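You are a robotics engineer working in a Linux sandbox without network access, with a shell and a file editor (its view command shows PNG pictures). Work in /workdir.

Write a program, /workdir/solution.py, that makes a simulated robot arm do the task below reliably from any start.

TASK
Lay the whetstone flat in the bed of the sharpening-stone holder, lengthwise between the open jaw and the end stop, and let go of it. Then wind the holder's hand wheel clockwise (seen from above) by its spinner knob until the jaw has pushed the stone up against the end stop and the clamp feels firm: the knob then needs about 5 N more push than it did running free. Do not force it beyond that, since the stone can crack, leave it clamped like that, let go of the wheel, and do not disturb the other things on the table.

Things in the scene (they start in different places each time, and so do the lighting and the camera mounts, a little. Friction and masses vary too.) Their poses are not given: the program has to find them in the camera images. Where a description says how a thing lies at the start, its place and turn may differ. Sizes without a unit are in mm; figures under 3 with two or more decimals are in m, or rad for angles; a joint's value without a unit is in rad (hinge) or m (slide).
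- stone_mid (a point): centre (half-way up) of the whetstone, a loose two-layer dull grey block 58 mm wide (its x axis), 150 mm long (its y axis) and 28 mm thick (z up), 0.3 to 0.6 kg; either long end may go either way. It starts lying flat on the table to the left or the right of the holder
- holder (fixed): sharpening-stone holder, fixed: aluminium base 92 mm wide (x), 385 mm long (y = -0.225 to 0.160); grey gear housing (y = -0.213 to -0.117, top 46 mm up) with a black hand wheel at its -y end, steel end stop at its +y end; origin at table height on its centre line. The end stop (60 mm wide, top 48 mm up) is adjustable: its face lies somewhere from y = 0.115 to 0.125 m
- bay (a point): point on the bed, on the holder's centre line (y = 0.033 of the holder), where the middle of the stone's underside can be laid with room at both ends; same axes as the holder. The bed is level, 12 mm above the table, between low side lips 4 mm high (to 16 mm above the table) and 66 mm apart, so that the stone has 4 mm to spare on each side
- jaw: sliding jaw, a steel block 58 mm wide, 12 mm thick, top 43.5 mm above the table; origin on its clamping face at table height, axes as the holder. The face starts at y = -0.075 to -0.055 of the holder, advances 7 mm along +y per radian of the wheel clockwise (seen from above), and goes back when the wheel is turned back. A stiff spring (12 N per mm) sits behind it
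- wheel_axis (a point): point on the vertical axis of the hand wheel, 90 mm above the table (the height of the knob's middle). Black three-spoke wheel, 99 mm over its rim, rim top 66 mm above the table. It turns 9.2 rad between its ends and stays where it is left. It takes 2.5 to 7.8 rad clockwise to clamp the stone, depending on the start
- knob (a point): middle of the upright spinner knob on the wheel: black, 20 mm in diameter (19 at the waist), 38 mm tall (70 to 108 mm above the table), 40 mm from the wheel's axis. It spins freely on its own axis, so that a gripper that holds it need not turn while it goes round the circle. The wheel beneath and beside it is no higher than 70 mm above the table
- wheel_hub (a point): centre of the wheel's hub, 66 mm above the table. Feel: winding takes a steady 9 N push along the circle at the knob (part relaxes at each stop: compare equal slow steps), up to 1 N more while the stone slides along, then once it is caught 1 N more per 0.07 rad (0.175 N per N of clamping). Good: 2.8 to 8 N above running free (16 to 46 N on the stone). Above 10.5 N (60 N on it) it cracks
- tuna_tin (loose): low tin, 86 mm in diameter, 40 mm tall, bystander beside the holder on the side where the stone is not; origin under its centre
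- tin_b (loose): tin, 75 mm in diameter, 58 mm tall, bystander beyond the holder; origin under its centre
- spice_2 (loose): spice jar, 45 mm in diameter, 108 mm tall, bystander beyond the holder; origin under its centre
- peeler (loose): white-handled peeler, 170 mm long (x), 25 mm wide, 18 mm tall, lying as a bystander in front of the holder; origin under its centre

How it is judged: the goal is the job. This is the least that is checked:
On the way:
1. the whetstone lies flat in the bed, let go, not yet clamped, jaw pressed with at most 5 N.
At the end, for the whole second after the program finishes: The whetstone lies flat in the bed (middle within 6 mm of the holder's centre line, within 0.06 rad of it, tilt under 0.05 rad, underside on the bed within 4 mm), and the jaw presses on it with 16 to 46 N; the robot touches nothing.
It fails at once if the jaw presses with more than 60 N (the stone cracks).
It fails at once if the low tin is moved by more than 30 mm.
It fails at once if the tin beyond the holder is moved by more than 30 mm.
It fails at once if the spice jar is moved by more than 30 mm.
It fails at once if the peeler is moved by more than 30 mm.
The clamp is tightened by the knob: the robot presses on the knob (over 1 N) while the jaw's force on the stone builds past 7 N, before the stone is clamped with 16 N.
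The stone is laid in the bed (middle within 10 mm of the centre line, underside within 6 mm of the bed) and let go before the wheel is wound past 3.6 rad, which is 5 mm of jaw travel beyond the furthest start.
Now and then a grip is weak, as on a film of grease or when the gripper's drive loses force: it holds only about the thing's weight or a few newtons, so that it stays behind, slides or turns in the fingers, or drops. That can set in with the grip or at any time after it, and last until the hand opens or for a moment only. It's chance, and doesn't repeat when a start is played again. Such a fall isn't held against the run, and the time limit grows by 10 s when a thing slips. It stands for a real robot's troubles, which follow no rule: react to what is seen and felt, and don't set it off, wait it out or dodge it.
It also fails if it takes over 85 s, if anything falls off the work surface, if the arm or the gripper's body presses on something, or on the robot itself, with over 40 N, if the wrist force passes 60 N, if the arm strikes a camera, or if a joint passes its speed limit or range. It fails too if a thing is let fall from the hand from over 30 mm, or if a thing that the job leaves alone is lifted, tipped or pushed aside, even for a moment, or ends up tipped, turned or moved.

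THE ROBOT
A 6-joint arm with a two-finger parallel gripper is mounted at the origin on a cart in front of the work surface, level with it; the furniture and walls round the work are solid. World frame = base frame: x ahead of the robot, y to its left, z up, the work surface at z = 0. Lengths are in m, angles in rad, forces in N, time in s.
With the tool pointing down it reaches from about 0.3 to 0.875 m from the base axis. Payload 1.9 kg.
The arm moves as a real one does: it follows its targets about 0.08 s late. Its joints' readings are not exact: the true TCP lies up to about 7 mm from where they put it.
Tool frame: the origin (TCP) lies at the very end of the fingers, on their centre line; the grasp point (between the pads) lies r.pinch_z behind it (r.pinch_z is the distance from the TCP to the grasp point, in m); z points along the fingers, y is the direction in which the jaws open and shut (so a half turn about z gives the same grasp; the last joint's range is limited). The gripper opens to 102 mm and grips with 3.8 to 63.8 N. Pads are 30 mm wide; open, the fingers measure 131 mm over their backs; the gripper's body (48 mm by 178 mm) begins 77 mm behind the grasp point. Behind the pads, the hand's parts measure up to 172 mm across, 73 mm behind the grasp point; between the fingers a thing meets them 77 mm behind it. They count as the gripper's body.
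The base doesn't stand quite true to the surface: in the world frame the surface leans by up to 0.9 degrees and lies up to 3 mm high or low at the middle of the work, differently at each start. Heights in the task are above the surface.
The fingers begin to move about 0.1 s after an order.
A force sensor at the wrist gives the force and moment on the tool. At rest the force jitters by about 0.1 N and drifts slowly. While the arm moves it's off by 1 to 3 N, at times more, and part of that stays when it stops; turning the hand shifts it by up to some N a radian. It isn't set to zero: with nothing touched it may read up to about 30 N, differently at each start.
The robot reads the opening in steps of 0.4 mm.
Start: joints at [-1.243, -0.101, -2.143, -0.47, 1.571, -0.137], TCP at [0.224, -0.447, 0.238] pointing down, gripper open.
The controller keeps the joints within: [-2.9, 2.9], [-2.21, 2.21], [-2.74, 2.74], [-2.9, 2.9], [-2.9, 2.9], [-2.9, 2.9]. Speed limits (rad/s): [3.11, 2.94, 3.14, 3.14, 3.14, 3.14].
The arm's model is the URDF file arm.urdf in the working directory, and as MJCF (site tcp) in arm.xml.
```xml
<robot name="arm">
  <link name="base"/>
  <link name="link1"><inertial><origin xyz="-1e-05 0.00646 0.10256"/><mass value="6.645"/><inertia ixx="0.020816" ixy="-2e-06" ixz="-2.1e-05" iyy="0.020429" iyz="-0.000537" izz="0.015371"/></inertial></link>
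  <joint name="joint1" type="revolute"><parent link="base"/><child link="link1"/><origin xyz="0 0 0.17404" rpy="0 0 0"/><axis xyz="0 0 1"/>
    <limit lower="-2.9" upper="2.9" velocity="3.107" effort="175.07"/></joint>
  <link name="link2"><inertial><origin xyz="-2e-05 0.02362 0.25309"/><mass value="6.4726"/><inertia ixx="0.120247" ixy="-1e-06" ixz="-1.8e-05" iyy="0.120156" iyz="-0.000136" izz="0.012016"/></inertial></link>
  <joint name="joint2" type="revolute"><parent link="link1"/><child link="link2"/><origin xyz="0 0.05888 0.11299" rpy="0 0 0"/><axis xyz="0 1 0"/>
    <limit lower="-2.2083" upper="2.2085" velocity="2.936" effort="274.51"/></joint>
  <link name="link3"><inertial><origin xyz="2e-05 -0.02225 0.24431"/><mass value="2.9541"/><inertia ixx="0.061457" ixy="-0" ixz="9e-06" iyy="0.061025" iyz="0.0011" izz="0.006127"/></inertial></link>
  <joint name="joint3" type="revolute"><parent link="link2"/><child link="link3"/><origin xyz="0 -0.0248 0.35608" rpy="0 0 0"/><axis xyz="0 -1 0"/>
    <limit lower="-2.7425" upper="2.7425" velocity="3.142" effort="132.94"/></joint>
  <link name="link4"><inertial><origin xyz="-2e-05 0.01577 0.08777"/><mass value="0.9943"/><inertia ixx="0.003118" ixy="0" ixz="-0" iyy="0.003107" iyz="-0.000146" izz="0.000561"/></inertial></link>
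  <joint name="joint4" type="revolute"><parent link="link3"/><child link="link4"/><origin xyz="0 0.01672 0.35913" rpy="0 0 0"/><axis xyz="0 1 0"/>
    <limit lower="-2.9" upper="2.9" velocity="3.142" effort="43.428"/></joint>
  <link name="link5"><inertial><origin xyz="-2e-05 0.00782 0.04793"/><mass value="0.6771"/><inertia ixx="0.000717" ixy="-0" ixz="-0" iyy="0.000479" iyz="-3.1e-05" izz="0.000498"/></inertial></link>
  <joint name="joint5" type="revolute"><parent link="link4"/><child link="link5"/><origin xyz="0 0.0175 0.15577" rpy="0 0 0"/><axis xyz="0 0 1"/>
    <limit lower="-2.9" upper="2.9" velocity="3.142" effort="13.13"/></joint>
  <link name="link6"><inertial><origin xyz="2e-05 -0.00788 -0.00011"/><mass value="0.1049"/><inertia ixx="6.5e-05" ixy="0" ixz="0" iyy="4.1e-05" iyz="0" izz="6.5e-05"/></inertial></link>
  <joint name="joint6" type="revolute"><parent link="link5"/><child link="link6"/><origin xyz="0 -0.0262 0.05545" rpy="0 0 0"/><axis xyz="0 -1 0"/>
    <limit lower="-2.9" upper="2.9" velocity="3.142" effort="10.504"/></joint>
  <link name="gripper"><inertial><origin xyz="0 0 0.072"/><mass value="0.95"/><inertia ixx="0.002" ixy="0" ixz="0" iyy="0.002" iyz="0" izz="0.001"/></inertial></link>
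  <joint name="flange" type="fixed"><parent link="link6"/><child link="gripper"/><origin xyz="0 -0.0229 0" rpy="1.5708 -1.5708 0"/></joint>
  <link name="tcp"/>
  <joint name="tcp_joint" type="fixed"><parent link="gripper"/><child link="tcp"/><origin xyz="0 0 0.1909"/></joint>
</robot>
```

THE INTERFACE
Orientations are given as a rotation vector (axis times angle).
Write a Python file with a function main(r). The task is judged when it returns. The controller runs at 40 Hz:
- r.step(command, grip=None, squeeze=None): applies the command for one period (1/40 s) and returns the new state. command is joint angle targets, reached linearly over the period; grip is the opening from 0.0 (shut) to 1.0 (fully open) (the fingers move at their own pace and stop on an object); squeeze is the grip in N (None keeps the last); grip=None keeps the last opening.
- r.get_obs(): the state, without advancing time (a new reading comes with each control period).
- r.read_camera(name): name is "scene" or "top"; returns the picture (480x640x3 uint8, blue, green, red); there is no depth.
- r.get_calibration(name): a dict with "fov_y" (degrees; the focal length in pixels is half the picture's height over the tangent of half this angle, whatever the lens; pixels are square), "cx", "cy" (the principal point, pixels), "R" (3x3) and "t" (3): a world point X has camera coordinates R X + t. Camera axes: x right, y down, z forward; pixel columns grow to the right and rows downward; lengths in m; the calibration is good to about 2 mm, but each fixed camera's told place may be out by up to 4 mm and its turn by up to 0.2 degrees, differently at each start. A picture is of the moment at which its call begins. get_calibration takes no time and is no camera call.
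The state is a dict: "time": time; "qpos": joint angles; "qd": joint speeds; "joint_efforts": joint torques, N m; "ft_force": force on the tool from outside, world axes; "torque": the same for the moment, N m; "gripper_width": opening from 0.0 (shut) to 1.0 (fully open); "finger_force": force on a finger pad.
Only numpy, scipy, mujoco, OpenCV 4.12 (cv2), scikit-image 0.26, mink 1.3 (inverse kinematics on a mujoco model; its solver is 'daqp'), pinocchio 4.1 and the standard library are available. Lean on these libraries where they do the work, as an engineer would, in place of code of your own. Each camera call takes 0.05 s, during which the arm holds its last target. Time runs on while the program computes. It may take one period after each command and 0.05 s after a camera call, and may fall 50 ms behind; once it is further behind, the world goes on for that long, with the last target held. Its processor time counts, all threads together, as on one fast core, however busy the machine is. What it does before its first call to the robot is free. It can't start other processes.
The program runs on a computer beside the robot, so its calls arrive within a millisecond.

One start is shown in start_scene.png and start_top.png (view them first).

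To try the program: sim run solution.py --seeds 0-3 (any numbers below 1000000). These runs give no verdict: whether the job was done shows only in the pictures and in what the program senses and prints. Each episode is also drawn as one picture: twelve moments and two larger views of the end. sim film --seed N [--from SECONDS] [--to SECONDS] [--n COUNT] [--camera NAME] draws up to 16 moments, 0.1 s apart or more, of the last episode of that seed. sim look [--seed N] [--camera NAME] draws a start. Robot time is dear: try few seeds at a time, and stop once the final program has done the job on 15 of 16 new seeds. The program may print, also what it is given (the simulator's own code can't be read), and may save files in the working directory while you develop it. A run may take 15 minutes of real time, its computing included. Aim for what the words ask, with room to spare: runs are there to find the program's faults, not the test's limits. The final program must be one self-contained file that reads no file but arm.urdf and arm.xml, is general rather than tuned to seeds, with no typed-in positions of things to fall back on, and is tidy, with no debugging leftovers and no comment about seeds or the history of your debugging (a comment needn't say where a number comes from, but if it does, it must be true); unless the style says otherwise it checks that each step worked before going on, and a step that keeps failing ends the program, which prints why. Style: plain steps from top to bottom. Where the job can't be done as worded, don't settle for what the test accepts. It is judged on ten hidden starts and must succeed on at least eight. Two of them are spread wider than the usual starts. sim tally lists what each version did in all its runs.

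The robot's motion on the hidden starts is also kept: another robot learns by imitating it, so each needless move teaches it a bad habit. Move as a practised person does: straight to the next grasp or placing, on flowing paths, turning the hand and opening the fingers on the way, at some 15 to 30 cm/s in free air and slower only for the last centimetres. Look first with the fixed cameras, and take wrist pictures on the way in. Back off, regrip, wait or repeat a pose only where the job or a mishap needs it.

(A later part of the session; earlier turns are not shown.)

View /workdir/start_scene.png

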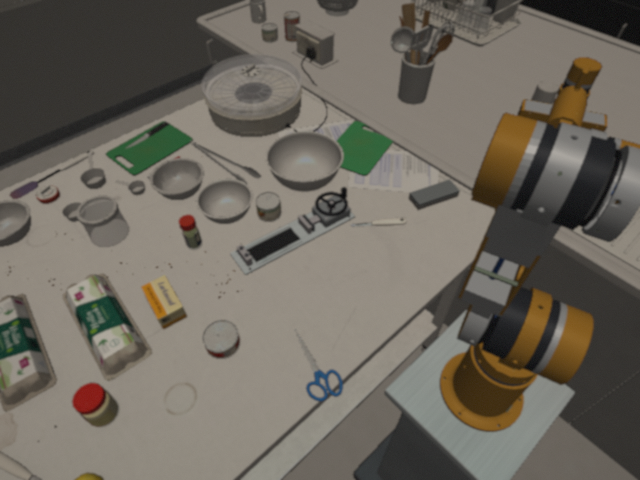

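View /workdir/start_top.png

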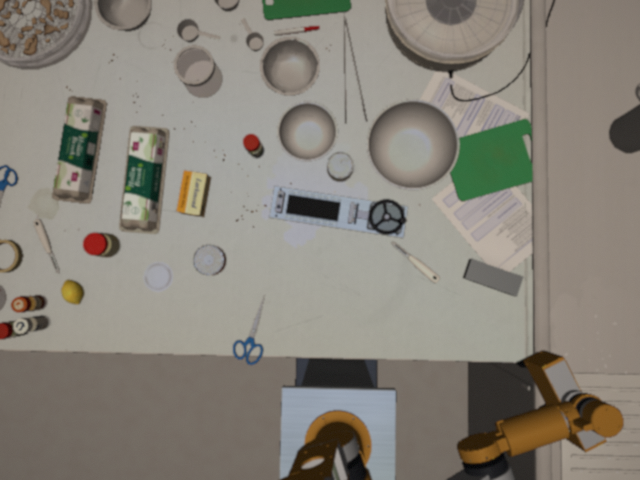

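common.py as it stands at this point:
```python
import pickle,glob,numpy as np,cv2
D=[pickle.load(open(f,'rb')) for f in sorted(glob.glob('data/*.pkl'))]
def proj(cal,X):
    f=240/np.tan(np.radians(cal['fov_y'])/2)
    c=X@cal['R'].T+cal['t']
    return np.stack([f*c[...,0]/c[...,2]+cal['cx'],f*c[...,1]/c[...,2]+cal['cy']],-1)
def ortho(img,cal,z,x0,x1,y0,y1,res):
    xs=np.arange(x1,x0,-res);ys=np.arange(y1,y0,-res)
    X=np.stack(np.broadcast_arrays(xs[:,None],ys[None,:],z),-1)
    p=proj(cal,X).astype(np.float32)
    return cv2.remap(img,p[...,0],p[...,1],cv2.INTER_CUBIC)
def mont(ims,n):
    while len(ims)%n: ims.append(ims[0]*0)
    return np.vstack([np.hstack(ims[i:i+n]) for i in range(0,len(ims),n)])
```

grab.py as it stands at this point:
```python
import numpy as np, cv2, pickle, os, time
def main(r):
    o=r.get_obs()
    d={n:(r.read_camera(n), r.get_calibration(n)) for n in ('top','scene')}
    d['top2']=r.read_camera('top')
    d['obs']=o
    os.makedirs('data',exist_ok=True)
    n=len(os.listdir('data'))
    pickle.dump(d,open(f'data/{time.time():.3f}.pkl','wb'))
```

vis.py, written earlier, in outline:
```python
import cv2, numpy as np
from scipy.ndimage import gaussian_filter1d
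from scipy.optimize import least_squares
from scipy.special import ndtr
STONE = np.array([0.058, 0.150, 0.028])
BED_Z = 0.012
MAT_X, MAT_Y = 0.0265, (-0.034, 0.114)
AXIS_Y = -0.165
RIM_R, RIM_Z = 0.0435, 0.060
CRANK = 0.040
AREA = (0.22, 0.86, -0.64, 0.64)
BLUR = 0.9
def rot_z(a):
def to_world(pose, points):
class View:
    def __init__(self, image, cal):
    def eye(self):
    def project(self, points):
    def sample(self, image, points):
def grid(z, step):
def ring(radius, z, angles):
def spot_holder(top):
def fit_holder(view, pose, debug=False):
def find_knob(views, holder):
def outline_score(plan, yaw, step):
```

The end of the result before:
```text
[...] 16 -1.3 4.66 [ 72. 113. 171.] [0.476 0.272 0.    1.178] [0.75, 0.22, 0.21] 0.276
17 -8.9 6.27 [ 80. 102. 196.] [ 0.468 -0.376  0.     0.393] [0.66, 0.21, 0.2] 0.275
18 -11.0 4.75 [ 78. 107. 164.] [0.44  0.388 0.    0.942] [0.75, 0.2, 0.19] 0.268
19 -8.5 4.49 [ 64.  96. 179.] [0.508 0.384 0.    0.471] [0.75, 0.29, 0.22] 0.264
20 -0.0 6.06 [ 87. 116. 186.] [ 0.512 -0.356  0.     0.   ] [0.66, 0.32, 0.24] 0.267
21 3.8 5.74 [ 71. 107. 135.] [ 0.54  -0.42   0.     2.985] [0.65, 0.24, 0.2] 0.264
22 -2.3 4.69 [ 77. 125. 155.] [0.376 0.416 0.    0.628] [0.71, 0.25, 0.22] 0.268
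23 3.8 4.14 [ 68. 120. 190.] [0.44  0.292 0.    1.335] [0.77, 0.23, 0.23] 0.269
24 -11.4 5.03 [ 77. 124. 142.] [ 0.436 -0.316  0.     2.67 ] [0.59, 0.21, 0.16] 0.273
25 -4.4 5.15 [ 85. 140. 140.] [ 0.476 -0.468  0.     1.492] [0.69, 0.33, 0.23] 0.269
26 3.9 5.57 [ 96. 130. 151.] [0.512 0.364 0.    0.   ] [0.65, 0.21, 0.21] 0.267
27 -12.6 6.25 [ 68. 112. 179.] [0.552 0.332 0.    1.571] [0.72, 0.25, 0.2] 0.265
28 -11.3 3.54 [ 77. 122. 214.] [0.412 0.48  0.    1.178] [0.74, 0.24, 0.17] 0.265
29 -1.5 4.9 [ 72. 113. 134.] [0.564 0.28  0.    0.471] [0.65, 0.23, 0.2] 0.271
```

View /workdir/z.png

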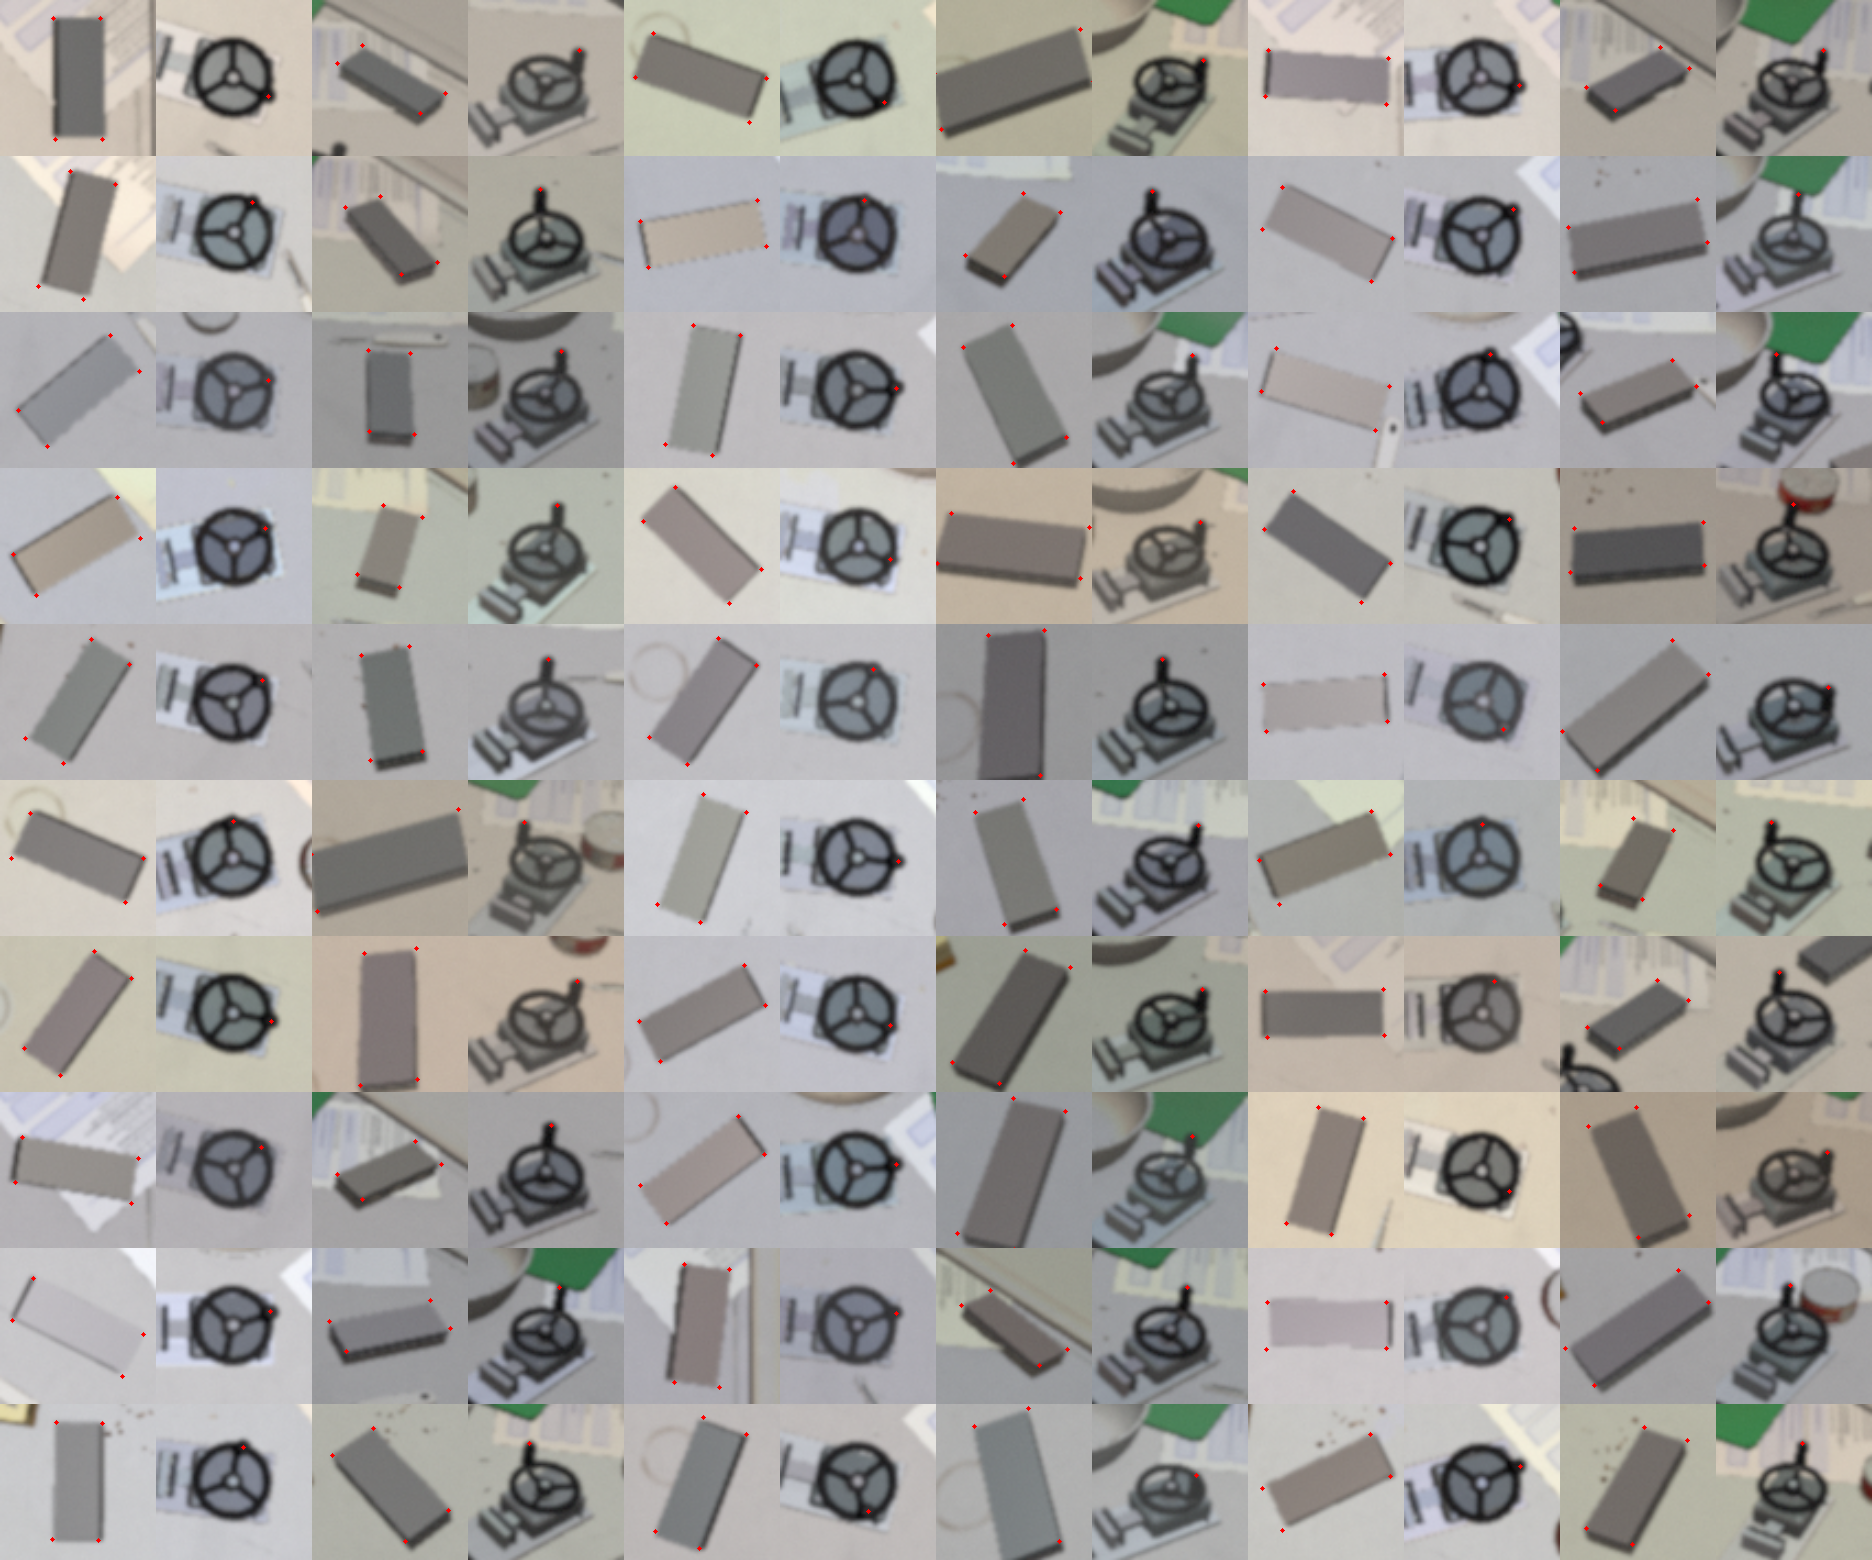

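```bash
cd /workdir; cat > mot.py <<'E'
import mink, mujoco
DT = 0.025
class Arm:
    def __init__(self, r):
        self.r = r
        self.model = mujoco.MjModel.from_xml_path("arm.xml")
        self.ik = mink.Configuration(self.model)
        self.fk = mink.Configuration(self.model)
        self.task = mink.FrameTask("tcp", "site", position_cost=1.0, orientation_cost=0.3)
        self.obs = r.get_obs()
        self.ik.update(self.obs["qpos"])
        frame = self.ik.get_transform_frame_to_world("tcp", "site")
        axis = frame.rotation().as_matrix()[:, 1]
        self.target, self.yaw = frame.translation().copy(), np.arctan2(axis[1], axis[0])
        self.log=[]; self.tag=''
    @property
    def tcp(self):
        self.fk.update(self.obs["qpos"])
        return self.fk.get_transform_frame_to_world("tcp", "site").translation()
    def step(self, target=None, yaw=None, grip=None, squeeze=None):
        if target is not None: self.target = np.array(target)
        if yaw is not None: self.yaw = yaw
        down = rot_z(self.yaw) @ [[0, 1, 0], [1, 0, 0], [0, 0, -1]]
        self.task.set_target(mink.SE3.from_rotation_and_translation(mink.SO3.from_matrix(down), self.target))
        for _ in range(2):
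            self.ik.integrate_inplace(mink.solve_ik(self.ik, [self.task], 1.0, "daqp", damping=1e-8), 1.0)
        self.obs = self.r.step(self.ik.q, grip=grip, squeeze=squeeze)
        self.log.append(dict(self.obs,tag=self.tag,target=self.target.copy(),tcp=self.tcp.copy(),yaw=self.yaw))
    def hold(self,t,**k):
        for _ in range(round(t/DT)): self.step(**k)
    def path(self, points, yaw=None, speed=0.28, end_speed=0.0):
        corners = np.array([self.target, *points])
        line = [corners[0]]
        t = np.linspace(0, 1, 20)[:, None]
        for a, b, c in zip(corners, corners[1:], corners[2:]):
            cut = min(0.05, np.linalg.norm(a - b) * 0.5, np.linalg.norm(c - b) * 0.5)
            p, q = (b + cut * (e - b) / np.linalg.norm(e - b) for e in (a, c))
            line += list((1 - t) ** 2 * p + 2 * t * (1 - t) * b + t ** 2 * q)
        line = np.array(line + [corners[-1]])
        s = np.r_[0, np.cumsum(np.linalg.norm(np.diff(line, axis=0), axis=1))]
        y0=self.yaw; yaw=y0 if yaw is None else yaw
        n=int((s[-1]/speed+0.5)/DT)
        v=np.minimum(1,np.minimum(np.arange(1,n+1),np.arange(n,0,-1))/20); v=v*v*(3-2*v)
        for f in np.cumsum(v)/v.sum():
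            g=np.clip((f-0.1)/0.7,0,1)
            self.step([np.interp(f*s[-1],s,line[:,k]) for k in range(3)],y0+(yaw-y0)*g*g*(3-2*g))
E
cat > ex_main.py <<'E'
import pickle,time,os
def main(r):
    arm=Arm(r); pics=[]
    def look(tag):
        d={n:(r.read_camera(n), r.get_calibration(n)) for n in ('top','scene')}
        d.update(tag=tag,tcp=arm.tcp.copy(),yaw=arm.yaw); pics.append(d)
        return [View(*d[c]) for c in ('top','scene')]
    V=look('start')
    p,s,c=spot_holder(V[0])
    F=[fit_holder(v,p)[0] for v in V]
    H=np.mean(F,0); H[3]=F[0][3]
    for v,f in zip(V,F): v.t=v.t+v.R@(to_world(f,[0,0.033,0])-to_world(H,[0,0.033,0]))
    k,sh=find_knob(V,H)
    S=spot_stone(V,H)[0][0]
    print(H,S,k,arm.yaw,r.get_obs()['time'])
    near=lambda a,b:a+np.pi*np.round((b-a)/np.pi)
    up=np.array([0,0,1.])
    def touch(tag,F=5,v=0.01,depth=0.04):
        arm.tag=tag+'0';arm.hold(0.3); f0=arm.obs['ft_force'][2]; arm.tag=tag
        for i in range(int(depth/v/DT)):
            arm.step(arm.target-up*v*DT)
            if arm.obs['ft_force'][2]-f0>F:break
        print(tag,arm.tcp,arm.target); arm.tag=tag+'1'; arm.hold(0.3); print(arm.obs['ft_force'][2]-f0,arm.tcp)
    try:
        arm.tag='reach'
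        arm.path([S[:3]+up*.12,S[:3]+up*.018],near(S[3],arm.yaw))
        touch('table')
        arm.path([arm.tcp+up*.011]); look('pre')
        arm.tag='close';arm.hold(1.0,grip=0,squeeze=45); print(arm.obs)
        bay=to_world(H,[0,0.031,0]); arm.tag='carry'
        arm.path([arm.target*[1,1,0]+up*.15,bay+up*.15,bay+up*.075],near(H[3],arm.yaw))
        arm.tag='hover';arm.hold(.3);look('hover')
        arm.path([bay+up*.04]);arm.hold(.3);look('low')
        touch('bed'); look('down')
        arm.tag='open';arm.hold(.6,grip=.8)
        knob=to_world(H,ring(CRANK,0,np.array(k))); arm.tag='toknob'
        arm.path([bay+up*.14,knob+up*.14,knob+up*.083]);arm.hold(.3);look('knob')
        f0=arm.obs['ft_force'].copy(); arm.tag='kclose'
        for i in range(60):
            f=(arm.obs['ft_force']-f0)*[1,1,0]
            arm.step(arm.target+f*0.002*DT,grip=0,squeeze=45)
        print(arm.obs,f0)
        a=k+H[3]; c=arm.target-CRANK*np.array([np.cos(a),np.sin(a),0]); arm.tag='wind'; turned=0; hist=[]
        while turned<8:
            w=min(0.7,0.1+turned*3); turned+=w*DT; a-=w*DT
            e=np.array([np.cos(a),np.sin(a),0]); f=arm.obs['ft_force']-f0
            d=(arm.tcp-c)*[1,1,0]; d/=np.linalg.norm(d)
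            c=c+d*(f@d)*0.002*DT+up*f[2]*0.001*DT
            arm.step(c+CRANK*e)
            hist.append(-f@[d[1],-d[0],0]); arm.log[-1].update(c=c.copy(),f0=f0,turned=turned,ft=hist[-1],fr=f@d)
            if turned>2 and np.mean(hist[-6:])>np.median(hist)+5.5 or np.linalg.norm(f)>30:break
        print('turned',turned)
        arm.tag='stop';arm.hold(1);arm.tag='rel';arm.hold(.7,grip=.5);arm.path([arm.target+up*.06]);look('end')
    finally:
        os.makedirs('ex',exist_ok=True)
        pickle.dump(dict(log=arm.log,pics=pics,H=H,S=S,k=k),open(f'ex/{S[0]:.3f}_{S[1]:.3f}.pkl','wb'))
E
cat vis.py mot.py ex_main.py > ex.py; time sim run ex.py --seeds 0-1; ls ex pics
```

```text
seed 0: ran (21.97 s, 0.35 s of it while the program computed)
  peaks (forces smoothed over 0.04 s; joint_speed as a share of its limit): {'wrist_N': 44.31, 'joint_speed': 0.38}
  printed:
    [ 0.51664029 -0.01708481  0.         -0.29153433] [ 0.528      -0.436       0.          1.57079633] 4.468042885105484 -2.6767812351976463 0.4
    table [ 0.52803767 -0.43604139  0.00459525] [ 0.528   -0.436    0.00375]
    18.15091616154146 [ 0.52814675 -0.4361324   0.00452125]
    {'time': 6.025, 'qpos': array([-0.79035836,  0.7813767 , -1.70240096, -0.91339222,  1.57046784,
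           -0.79009864]), 'qd': array([-0.00064785, -0.00065934, -0.00084173,  0.00013951,  0.00072502,
            0.00095749]), 'joint_efforts': array([ -0.74454254, -33.75482976,  12.31695571,  -3.60956254,
             0.06996601,   0.07998868]), 'ft_force': array([ 1.91016758,  8.02865543, -9.25757131]), 'torque': array([0.12938903, 0.09227663, 0.01460937]), 'finger_force': 44.95912313461304, 'gripper_width': 0.5670360925853276}
    bed [0.52548369 0.01253084 0.03356268] [0.52555038 0.01260711 0.03275   ]
    10.665999021003547 [0.52630804 0.01243712 0.03361715]
    {'time': 15.9, 'qpos': array([-0.57329873,  0.26875972, -2.32877194, -1.02865912,  1.57094098,
           -1.85329689]), 'qd': array([-4.92377039e-04, -4.34778186e-03, -4.26525705e-03, -8.61854872e-05,
            1.63401533e-03, -3.85462501e-04]), 'joint_efforts': array([  0.69351389, -23.49266622,   9.2348886 ,  -3.24385204,
            -0.08897172,   0.1805416 ]), 'ft_force': array([-3.77929748,  9.24363413,  0.29559969]), 'torque': array([ 0.97167635,  1.21340413, -0.0655978 ]), 'finger_force': 44.93441091617569, 'gripper_width': 0.1792565712043939} [  2.39629124   5.71921377 -12.58819   ]
    turned 1.2865797904981158
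seed 1: ran (23.74 s, 0.29 s of it while the program computed)
  peaks (forces smoothed over 0.04 s; joint_speed as a share of its limit): {'wrist_N': 35.85, 'joint_speed': 0.45}
  printed:
    [0.55030337 0.00356953 0.         0.27263472] [0.404      0.464      0.         2.74889357] 3.560471674068432 -2.676808421864718 0.3917
    table [0.40405364 0.46409294 0.00693918] [0.404 0.464 0.006]
    27.98145840947715 [0.40410868 0.46422298 0.0069027 ]
    {'time': 7.9417, 'qpos': array([ 0.74308987,  0.66227098, -1.94943119, -1.04114308,  1.57028431,
            2.70678823]), 'qd': array([ 0.00046798,  0.0006053 ,  0.00013686, -0.00174746,  0.00034337,
           -0.00039511]), 'joint_efforts': array([ 9.53342307e-02, -3.05767879e+01,  1.07352121e+01, -3.56426986e+00,
            2.75815815e-02, -1.38404569e-01]), 'ft_force': array([ 0.71241772, -6.76342786, -2.02436969]), 'torque': array([ 0.03386554, -0.21531822,  0.08178309]), 'finger_force': 44.97685968875885, 'gripper_width': 0.5670360925853276}
    bed [0.54183437 0.03342705 0.0315255 ] [0.54195601 0.03342454 0.03075   ]
    5.270400136224049 [0.54264362 0.03340737 0.03139656]
    {'time': 17.9667, 'qpos': array([-0.41957047,  0.45888608, -2.02032736, -0.90919892,  1.57028211,
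            0.87877356]), 'qd': array([ 8.26724382e-04,  7.51110924e-04, -9.82732938e-04,  4.50476008e-06,
           -9.83670192e-04,  3.00863993e-03]), 'joint_efforts': array([  1.88041928, -30.75824398,  12.88053002,  -4.15451997,
             0.32253684,   0.12748807]), 'ft_force': array([-6.94477516, -3.73117421,  6.80879276]), 'torque': array([ 0.46587343,  2.07590837, -0.03586505]), 'finger_force': 44.87964749336243, 'gripper_width': 0.1792565712043939} [ 0.76711035 -7.23248338 -3.15982415]
    turned 1.111579790498115
seed 0 drawn, picture: /workdir/pics/film_34_0.png
seed 1 drawn, picture: /workdir/pics/film_34_1.png
2 run
ex:
0.404_0.464.pkl
0.528_-0.436.pkl

pics:
film_34_0.png
film_34_1.png

real	0m21.413s
user	0m0.030s
sys	0m0.011s
```

```bash
cd /workdir; cat > plot.py <<'E'
import cv2,numpy as np
COL=[(0,0,255),(0,160,0),(255,0,0),(0,0,0),(200,0,200),(0,160,200)]
def plot(x,Y,title='',w=900,h=230,tags=None):
    x=np.asarray(x,float);Y=np.asarray(Y,float).reshape(len(x),-1);im=np.full((h,w,3),255,np.uint8)
    lo,hi=np.nanmin(Y),np.nanmax(Y)+1e-9
    X=lambda v:50+(v-x.min())/(np.ptp(x)+1e-9)*(w-60);Z=lambda v:h-20-(v-lo)/(hi-lo)*(h-40)
    def ticks(a,b,n):
        s=10**np.floor(np.log10((b-a)/n));s*=min([1,2,5,10],key=lambda m:abs((b-a)/(m*s)-n));return np.arange(np.ceil(a/s)*s,b,s)
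    for v in ticks(lo,hi,7):cv2.line(im,(50,int(Z(v))),(w,int(Z(v))),(220,)*3);cv2.putText(im,f'{v:.3g}',(0,int(Z(v))+4),0,.4,(0,0,0))
    for v in ticks(x.min(),x.max(),12):cv2.line(im,(int(X(v)),15),(int(X(v)),h-15),(220,)*3);cv2.putText(im,f'{v:.3g}',(int(X(v))-8,h-4),0,.4,(0,0,0))
    if tags:
        for i in range(1,len(x)):
            if tags[i]!=tags[i-1]:cv2.putText(im,tags[i],(int(X(x[i])),25+i%4*10),0,.35,(0,100,100))
    for k in range(Y.shape[1]):cv2.polylines(im,[np.c_[X(x),Z(Y[:,k])].astype(np.int32)],False,COL[k%6],1,cv2.LINE_AA)
    cv2.putText(im,title,(60,12),0,.45,(0,0,0));return im
E
cat > t3.py <<'E'
from common import *;from plot import *
cols=[];pp=[]
for f in sorted(glob.glob('ex/*')):
    d=pickle.load(open(f,'rb'));L=d['log'];g=lambda k:np.array([l[k] for l in L]);t=g('time');T=list(g('tag'))
    cols.append(np.vstack([plot(t,g('ft_force')-g('ft_force')[0],'F',tags=T,h=400),plot(t,g('torque')-g('torque')[0],'M'),plot(t,np.clip((g('tcp')-g('target'))*1e3,-4,4),'err'),plot(t,g('gripper_width'),'w'),plot(t,g('finger_force'),'ff')]))
    for p in d['pics'][1:6]:
        for c in('top','scene'):
            u=proj(p[c][1],p['tcp']);pp.append(cv2.convertScaleAbs(cv2.resize(cv2.getRectSubPix(p[c][0],(120,120),(u[0],u[1]-10)),None,fx=3.2,fy=3.2,interpolation=cv2.INTER_CUBIC),alpha=1.4))
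cv2.imwrite('z.png',np.hstack(cols));cv2.imwrite('z2.png',mont(pp[0:10:2]+pp[1:10:2]+pp[10::2]+pp[11::2],5))
E
python3 t3.py
```

View /workdir/z.png

View /workdir/z2.png

View /workdir/pics/film_34_0.png

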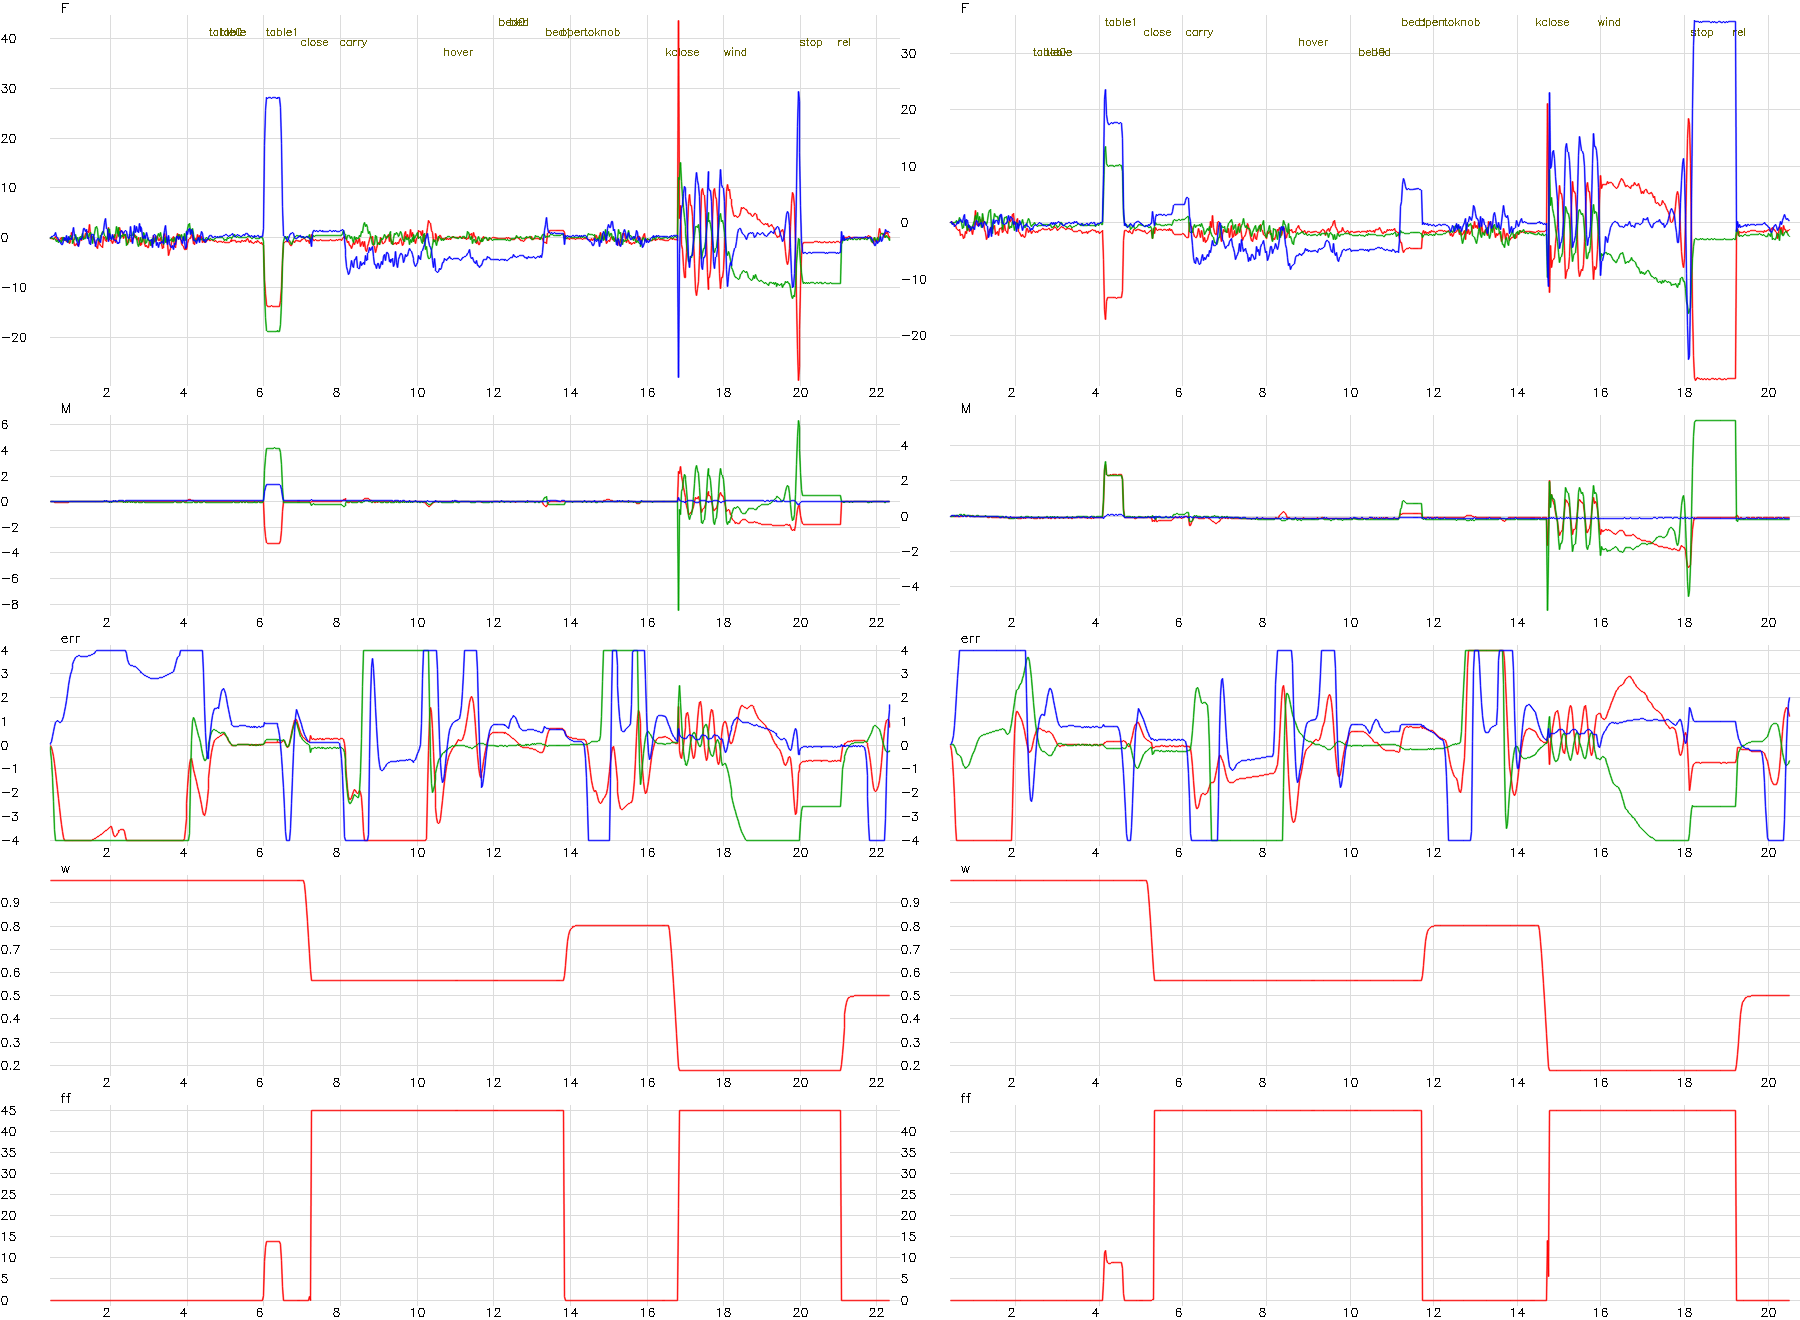

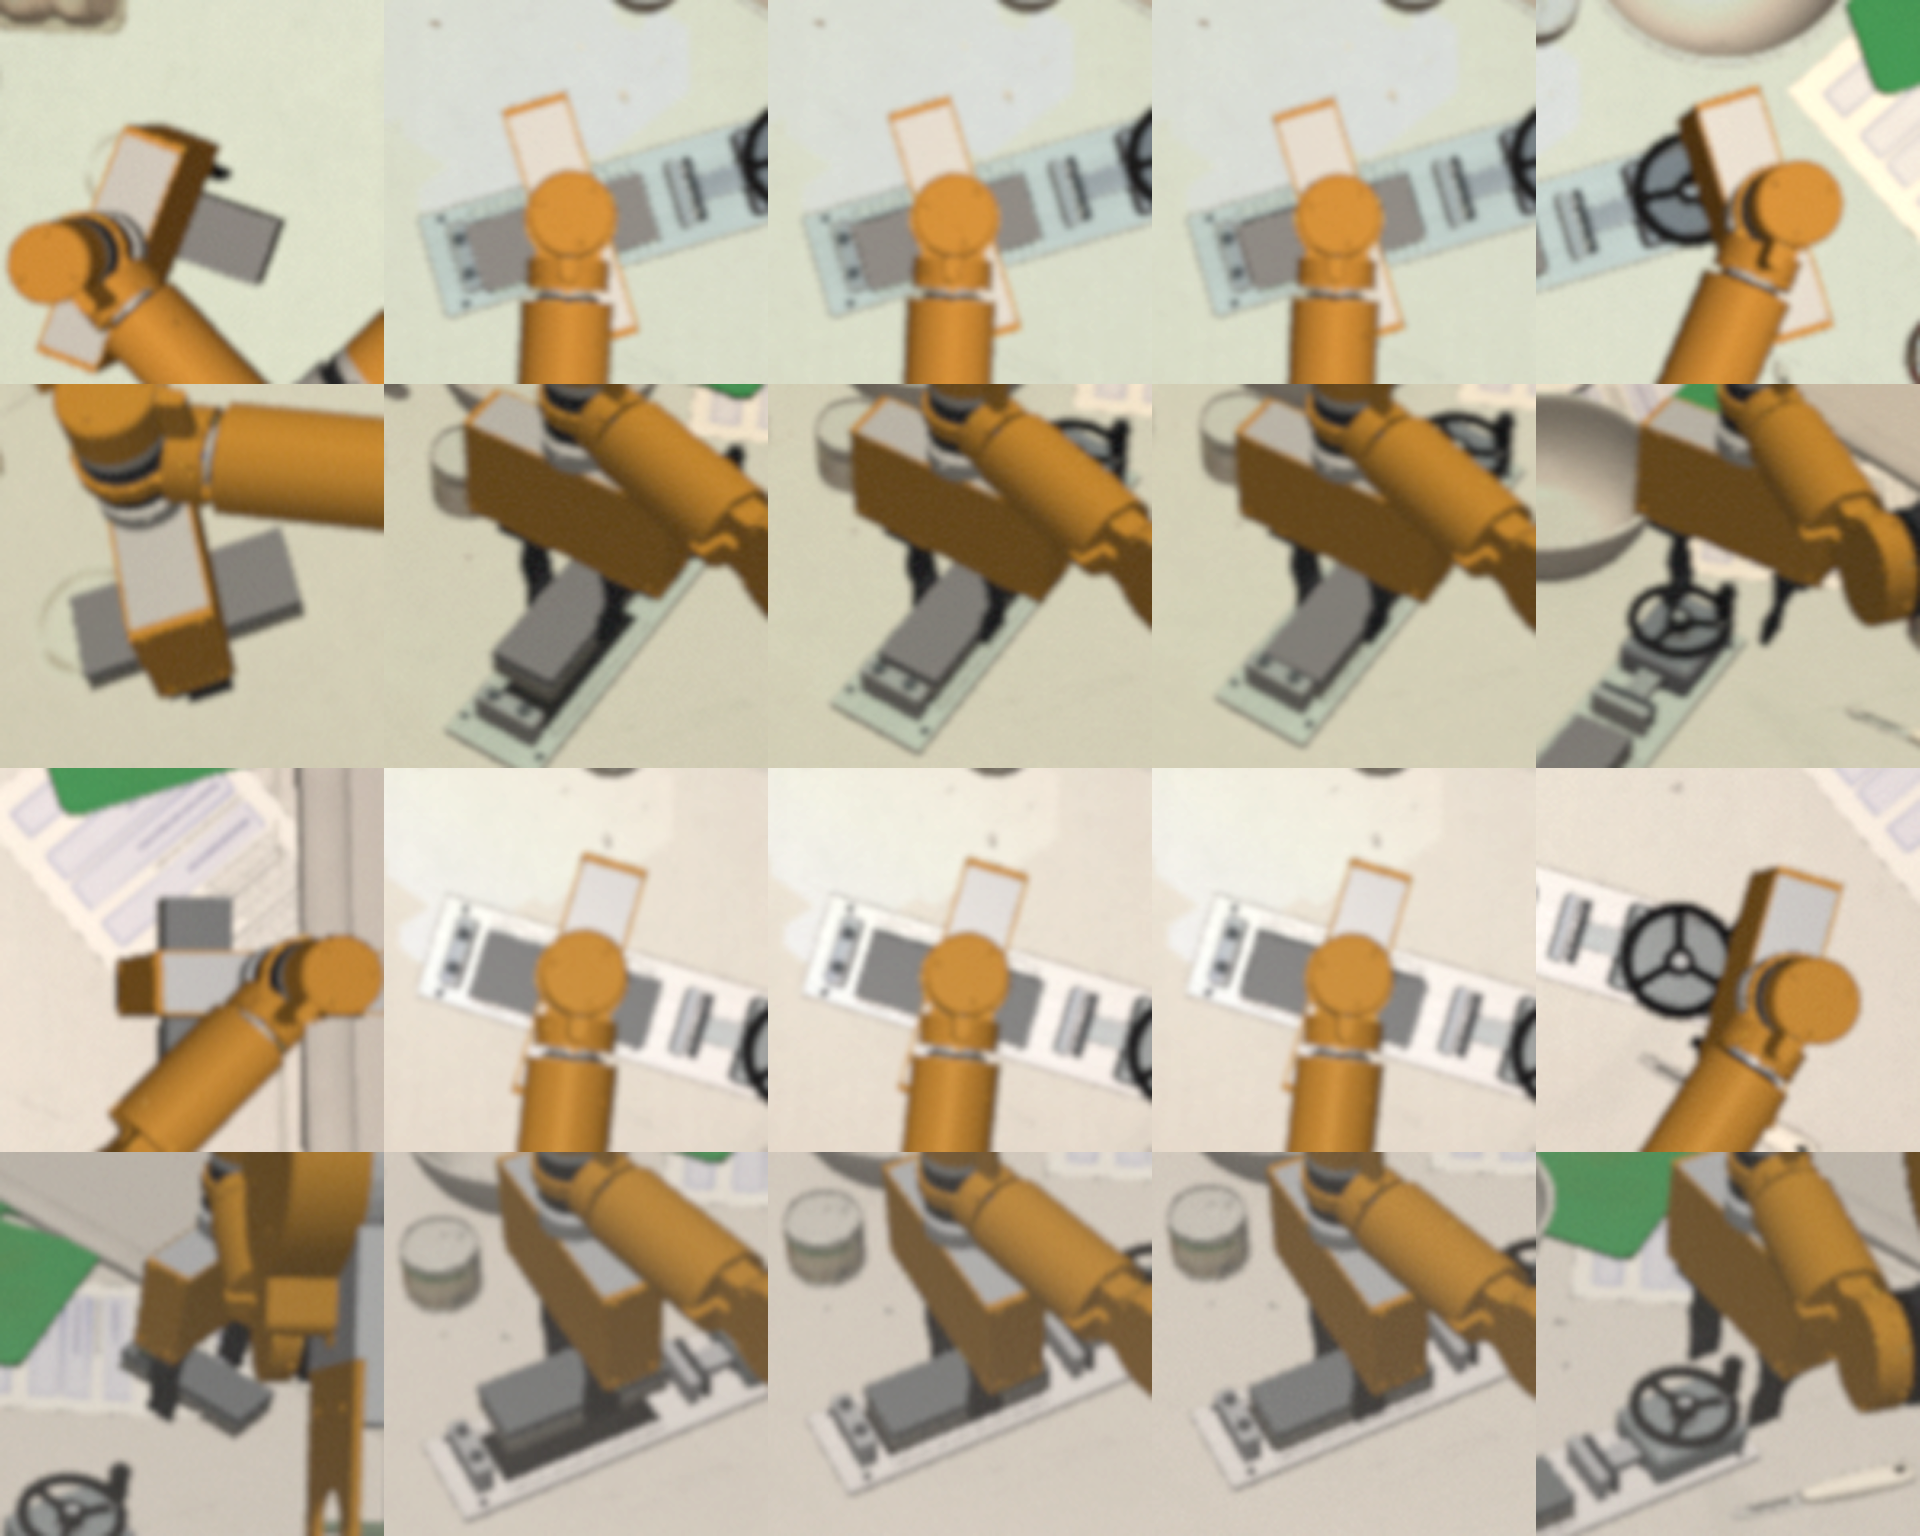

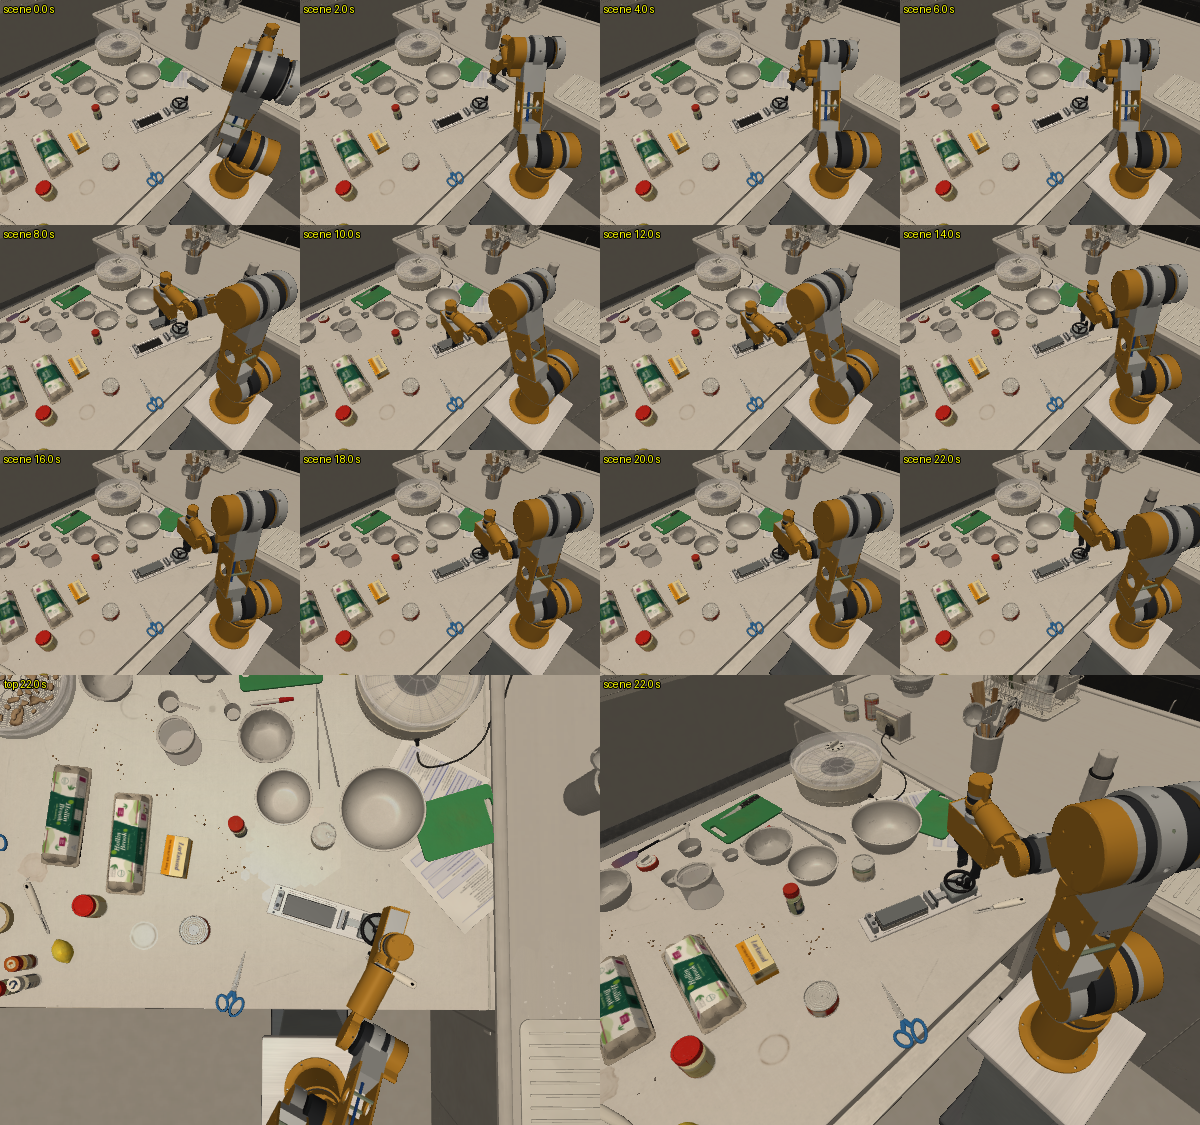

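```bash
cd /workdir; sim run grab.py --seeds 30-69 | tail -1; cat > t4.py <<'E'
from common import *
from vis import *
rows=[]
for i,d in enumerate(D):
    V=[View(*d[c]) for c in('top','scene')]
    p,s,c=spot_holder(V[0]); H=fit_holder(V[0],p)[0]; F=[H,fit_holder(V[1],p)[0]]
    P=grid(0.108,0.002); im=V[0].sample(V[0].image,P)
    red=(im[...,2]>1.7*im[...,1])&(im[...,2]>60)&(P[...,0]>0.6)&(np.abs(P[...,1])<0.35)
    red=cv2.erode(red.astype(np.uint8),np.ones((5,5)))>0
    j=np.median(P[red],0); l=(j-H[:3])@rot_z(H[3])
    for v,f in zip(V,F): v.t=v.t+v.R@(to_world(f,[0,0.033,0])-to_world(H,[0,0.033,0]))
    S=spot_stone(V,H);k,sh=find_knob(V,H)
    rows.append((l[0],l[1]-0.033,i,*j[:2],*H[[0,1,3]],*S[0][0][:2],S[0][1],S[1][1],k,sh[1]-sh[0],s,c))
np.set_printoptions(linewidth=200,suppress=True,precision=3)
R=np.array(sorted(rows));print(R[:14]);print(R.min(0));print(R.max(0))
E
python3 t4.py
```

```text
40 run
[[  0.015   0.192  28.      0.722   0.188   0.645  -0.024  -0.279   0.412   0.48    0.722   0.236   3.526  47.041   0.907 120.931]
 [  0.024   0.212  10.      0.732   0.304   0.658   0.07   -0.209   0.416   0.368   0.75    0.217   4.381  31.973   0.783 110.33 ]
 [  0.057   0.186  23.      0.726   0.234   0.619   0.034  -0.235   0.44    0.292   0.778   0.29    4.136  50.71    0.983 133.709]
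 [  0.058   0.181  51.      0.75    0.23    0.636   0.039  -0.274   0.496  -0.384   0.676   0.307   3.875  69.536   1.008 123.748]
 [  0.09    0.274   5.      0.8     0.24    0.637  -0.035  -0.251   0.508   0.316   0.735   0.236   5.655  34.235   0.903 121.433]
 [  0.099   0.017   6.      0.732   0.154   0.629   0.111  -0.07    0.448  -0.244   0.654   0.23    5.044  37.866   0.605  84.203]
 [  0.099   0.196   7.      0.77    0.204   0.634  -0.006  -0.165   0.44    0.344   0.724   0.239   4.852  15.997   0.869 113.522]
 [  0.106   0.043  46.      0.794   0.228   0.673   0.179  -0.238   0.476   0.4     0.705   0.219   4.328  51.445   0.924 117.545]
 [  0.112   0.116  41.      0.734   0.166   0.587   0.051  -0.261   0.444  -0.356   0.728   0.326   5.533  36.274   0.684  91.99 ]
 [  0.119   0.157  19.      0.794   0.222   0.63    0.069  -0.264   0.508   0.388   0.736   0.284   4.468  36.122   0.869 105.876]
 [  0.127   0.14   31.      0.758   0.198   0.607   0.045  -0.145   0.508   0.424   0.767   0.222   4.032  65.876   1.012 111.841]
 [  0.141   0.052  68.      0.72    0.18    0.586   0.084   0.076   0.532  -0.368   0.698   0.228   5.882  49.49    0.676  94.6  ]
 [  0.142   0.228  24.      0.754   0.244   0.612  -0.017   0.002   0.436  -0.316   0.575   0.215   5.009  43.944   0.864 134.249]
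 [  0.145   0.23   27.      0.726   0.21    0.554  -0.036  -0.105   0.552   0.328   0.722   0.246   6.248  37.871   0.97  110.347]]
[ 0.015 -0.043  0.     0.703  0.132  0.431 -0.11  -0.295  0.344 -0.468  0.575  0.194  3.526 13.773  0.543 78.91 ]
[  0.332   0.299  69.      0.8     0.304   0.673   0.19    0.293   0.58    0.48    0.778   0.348   6.266  70.294   1.043 137.842]
```

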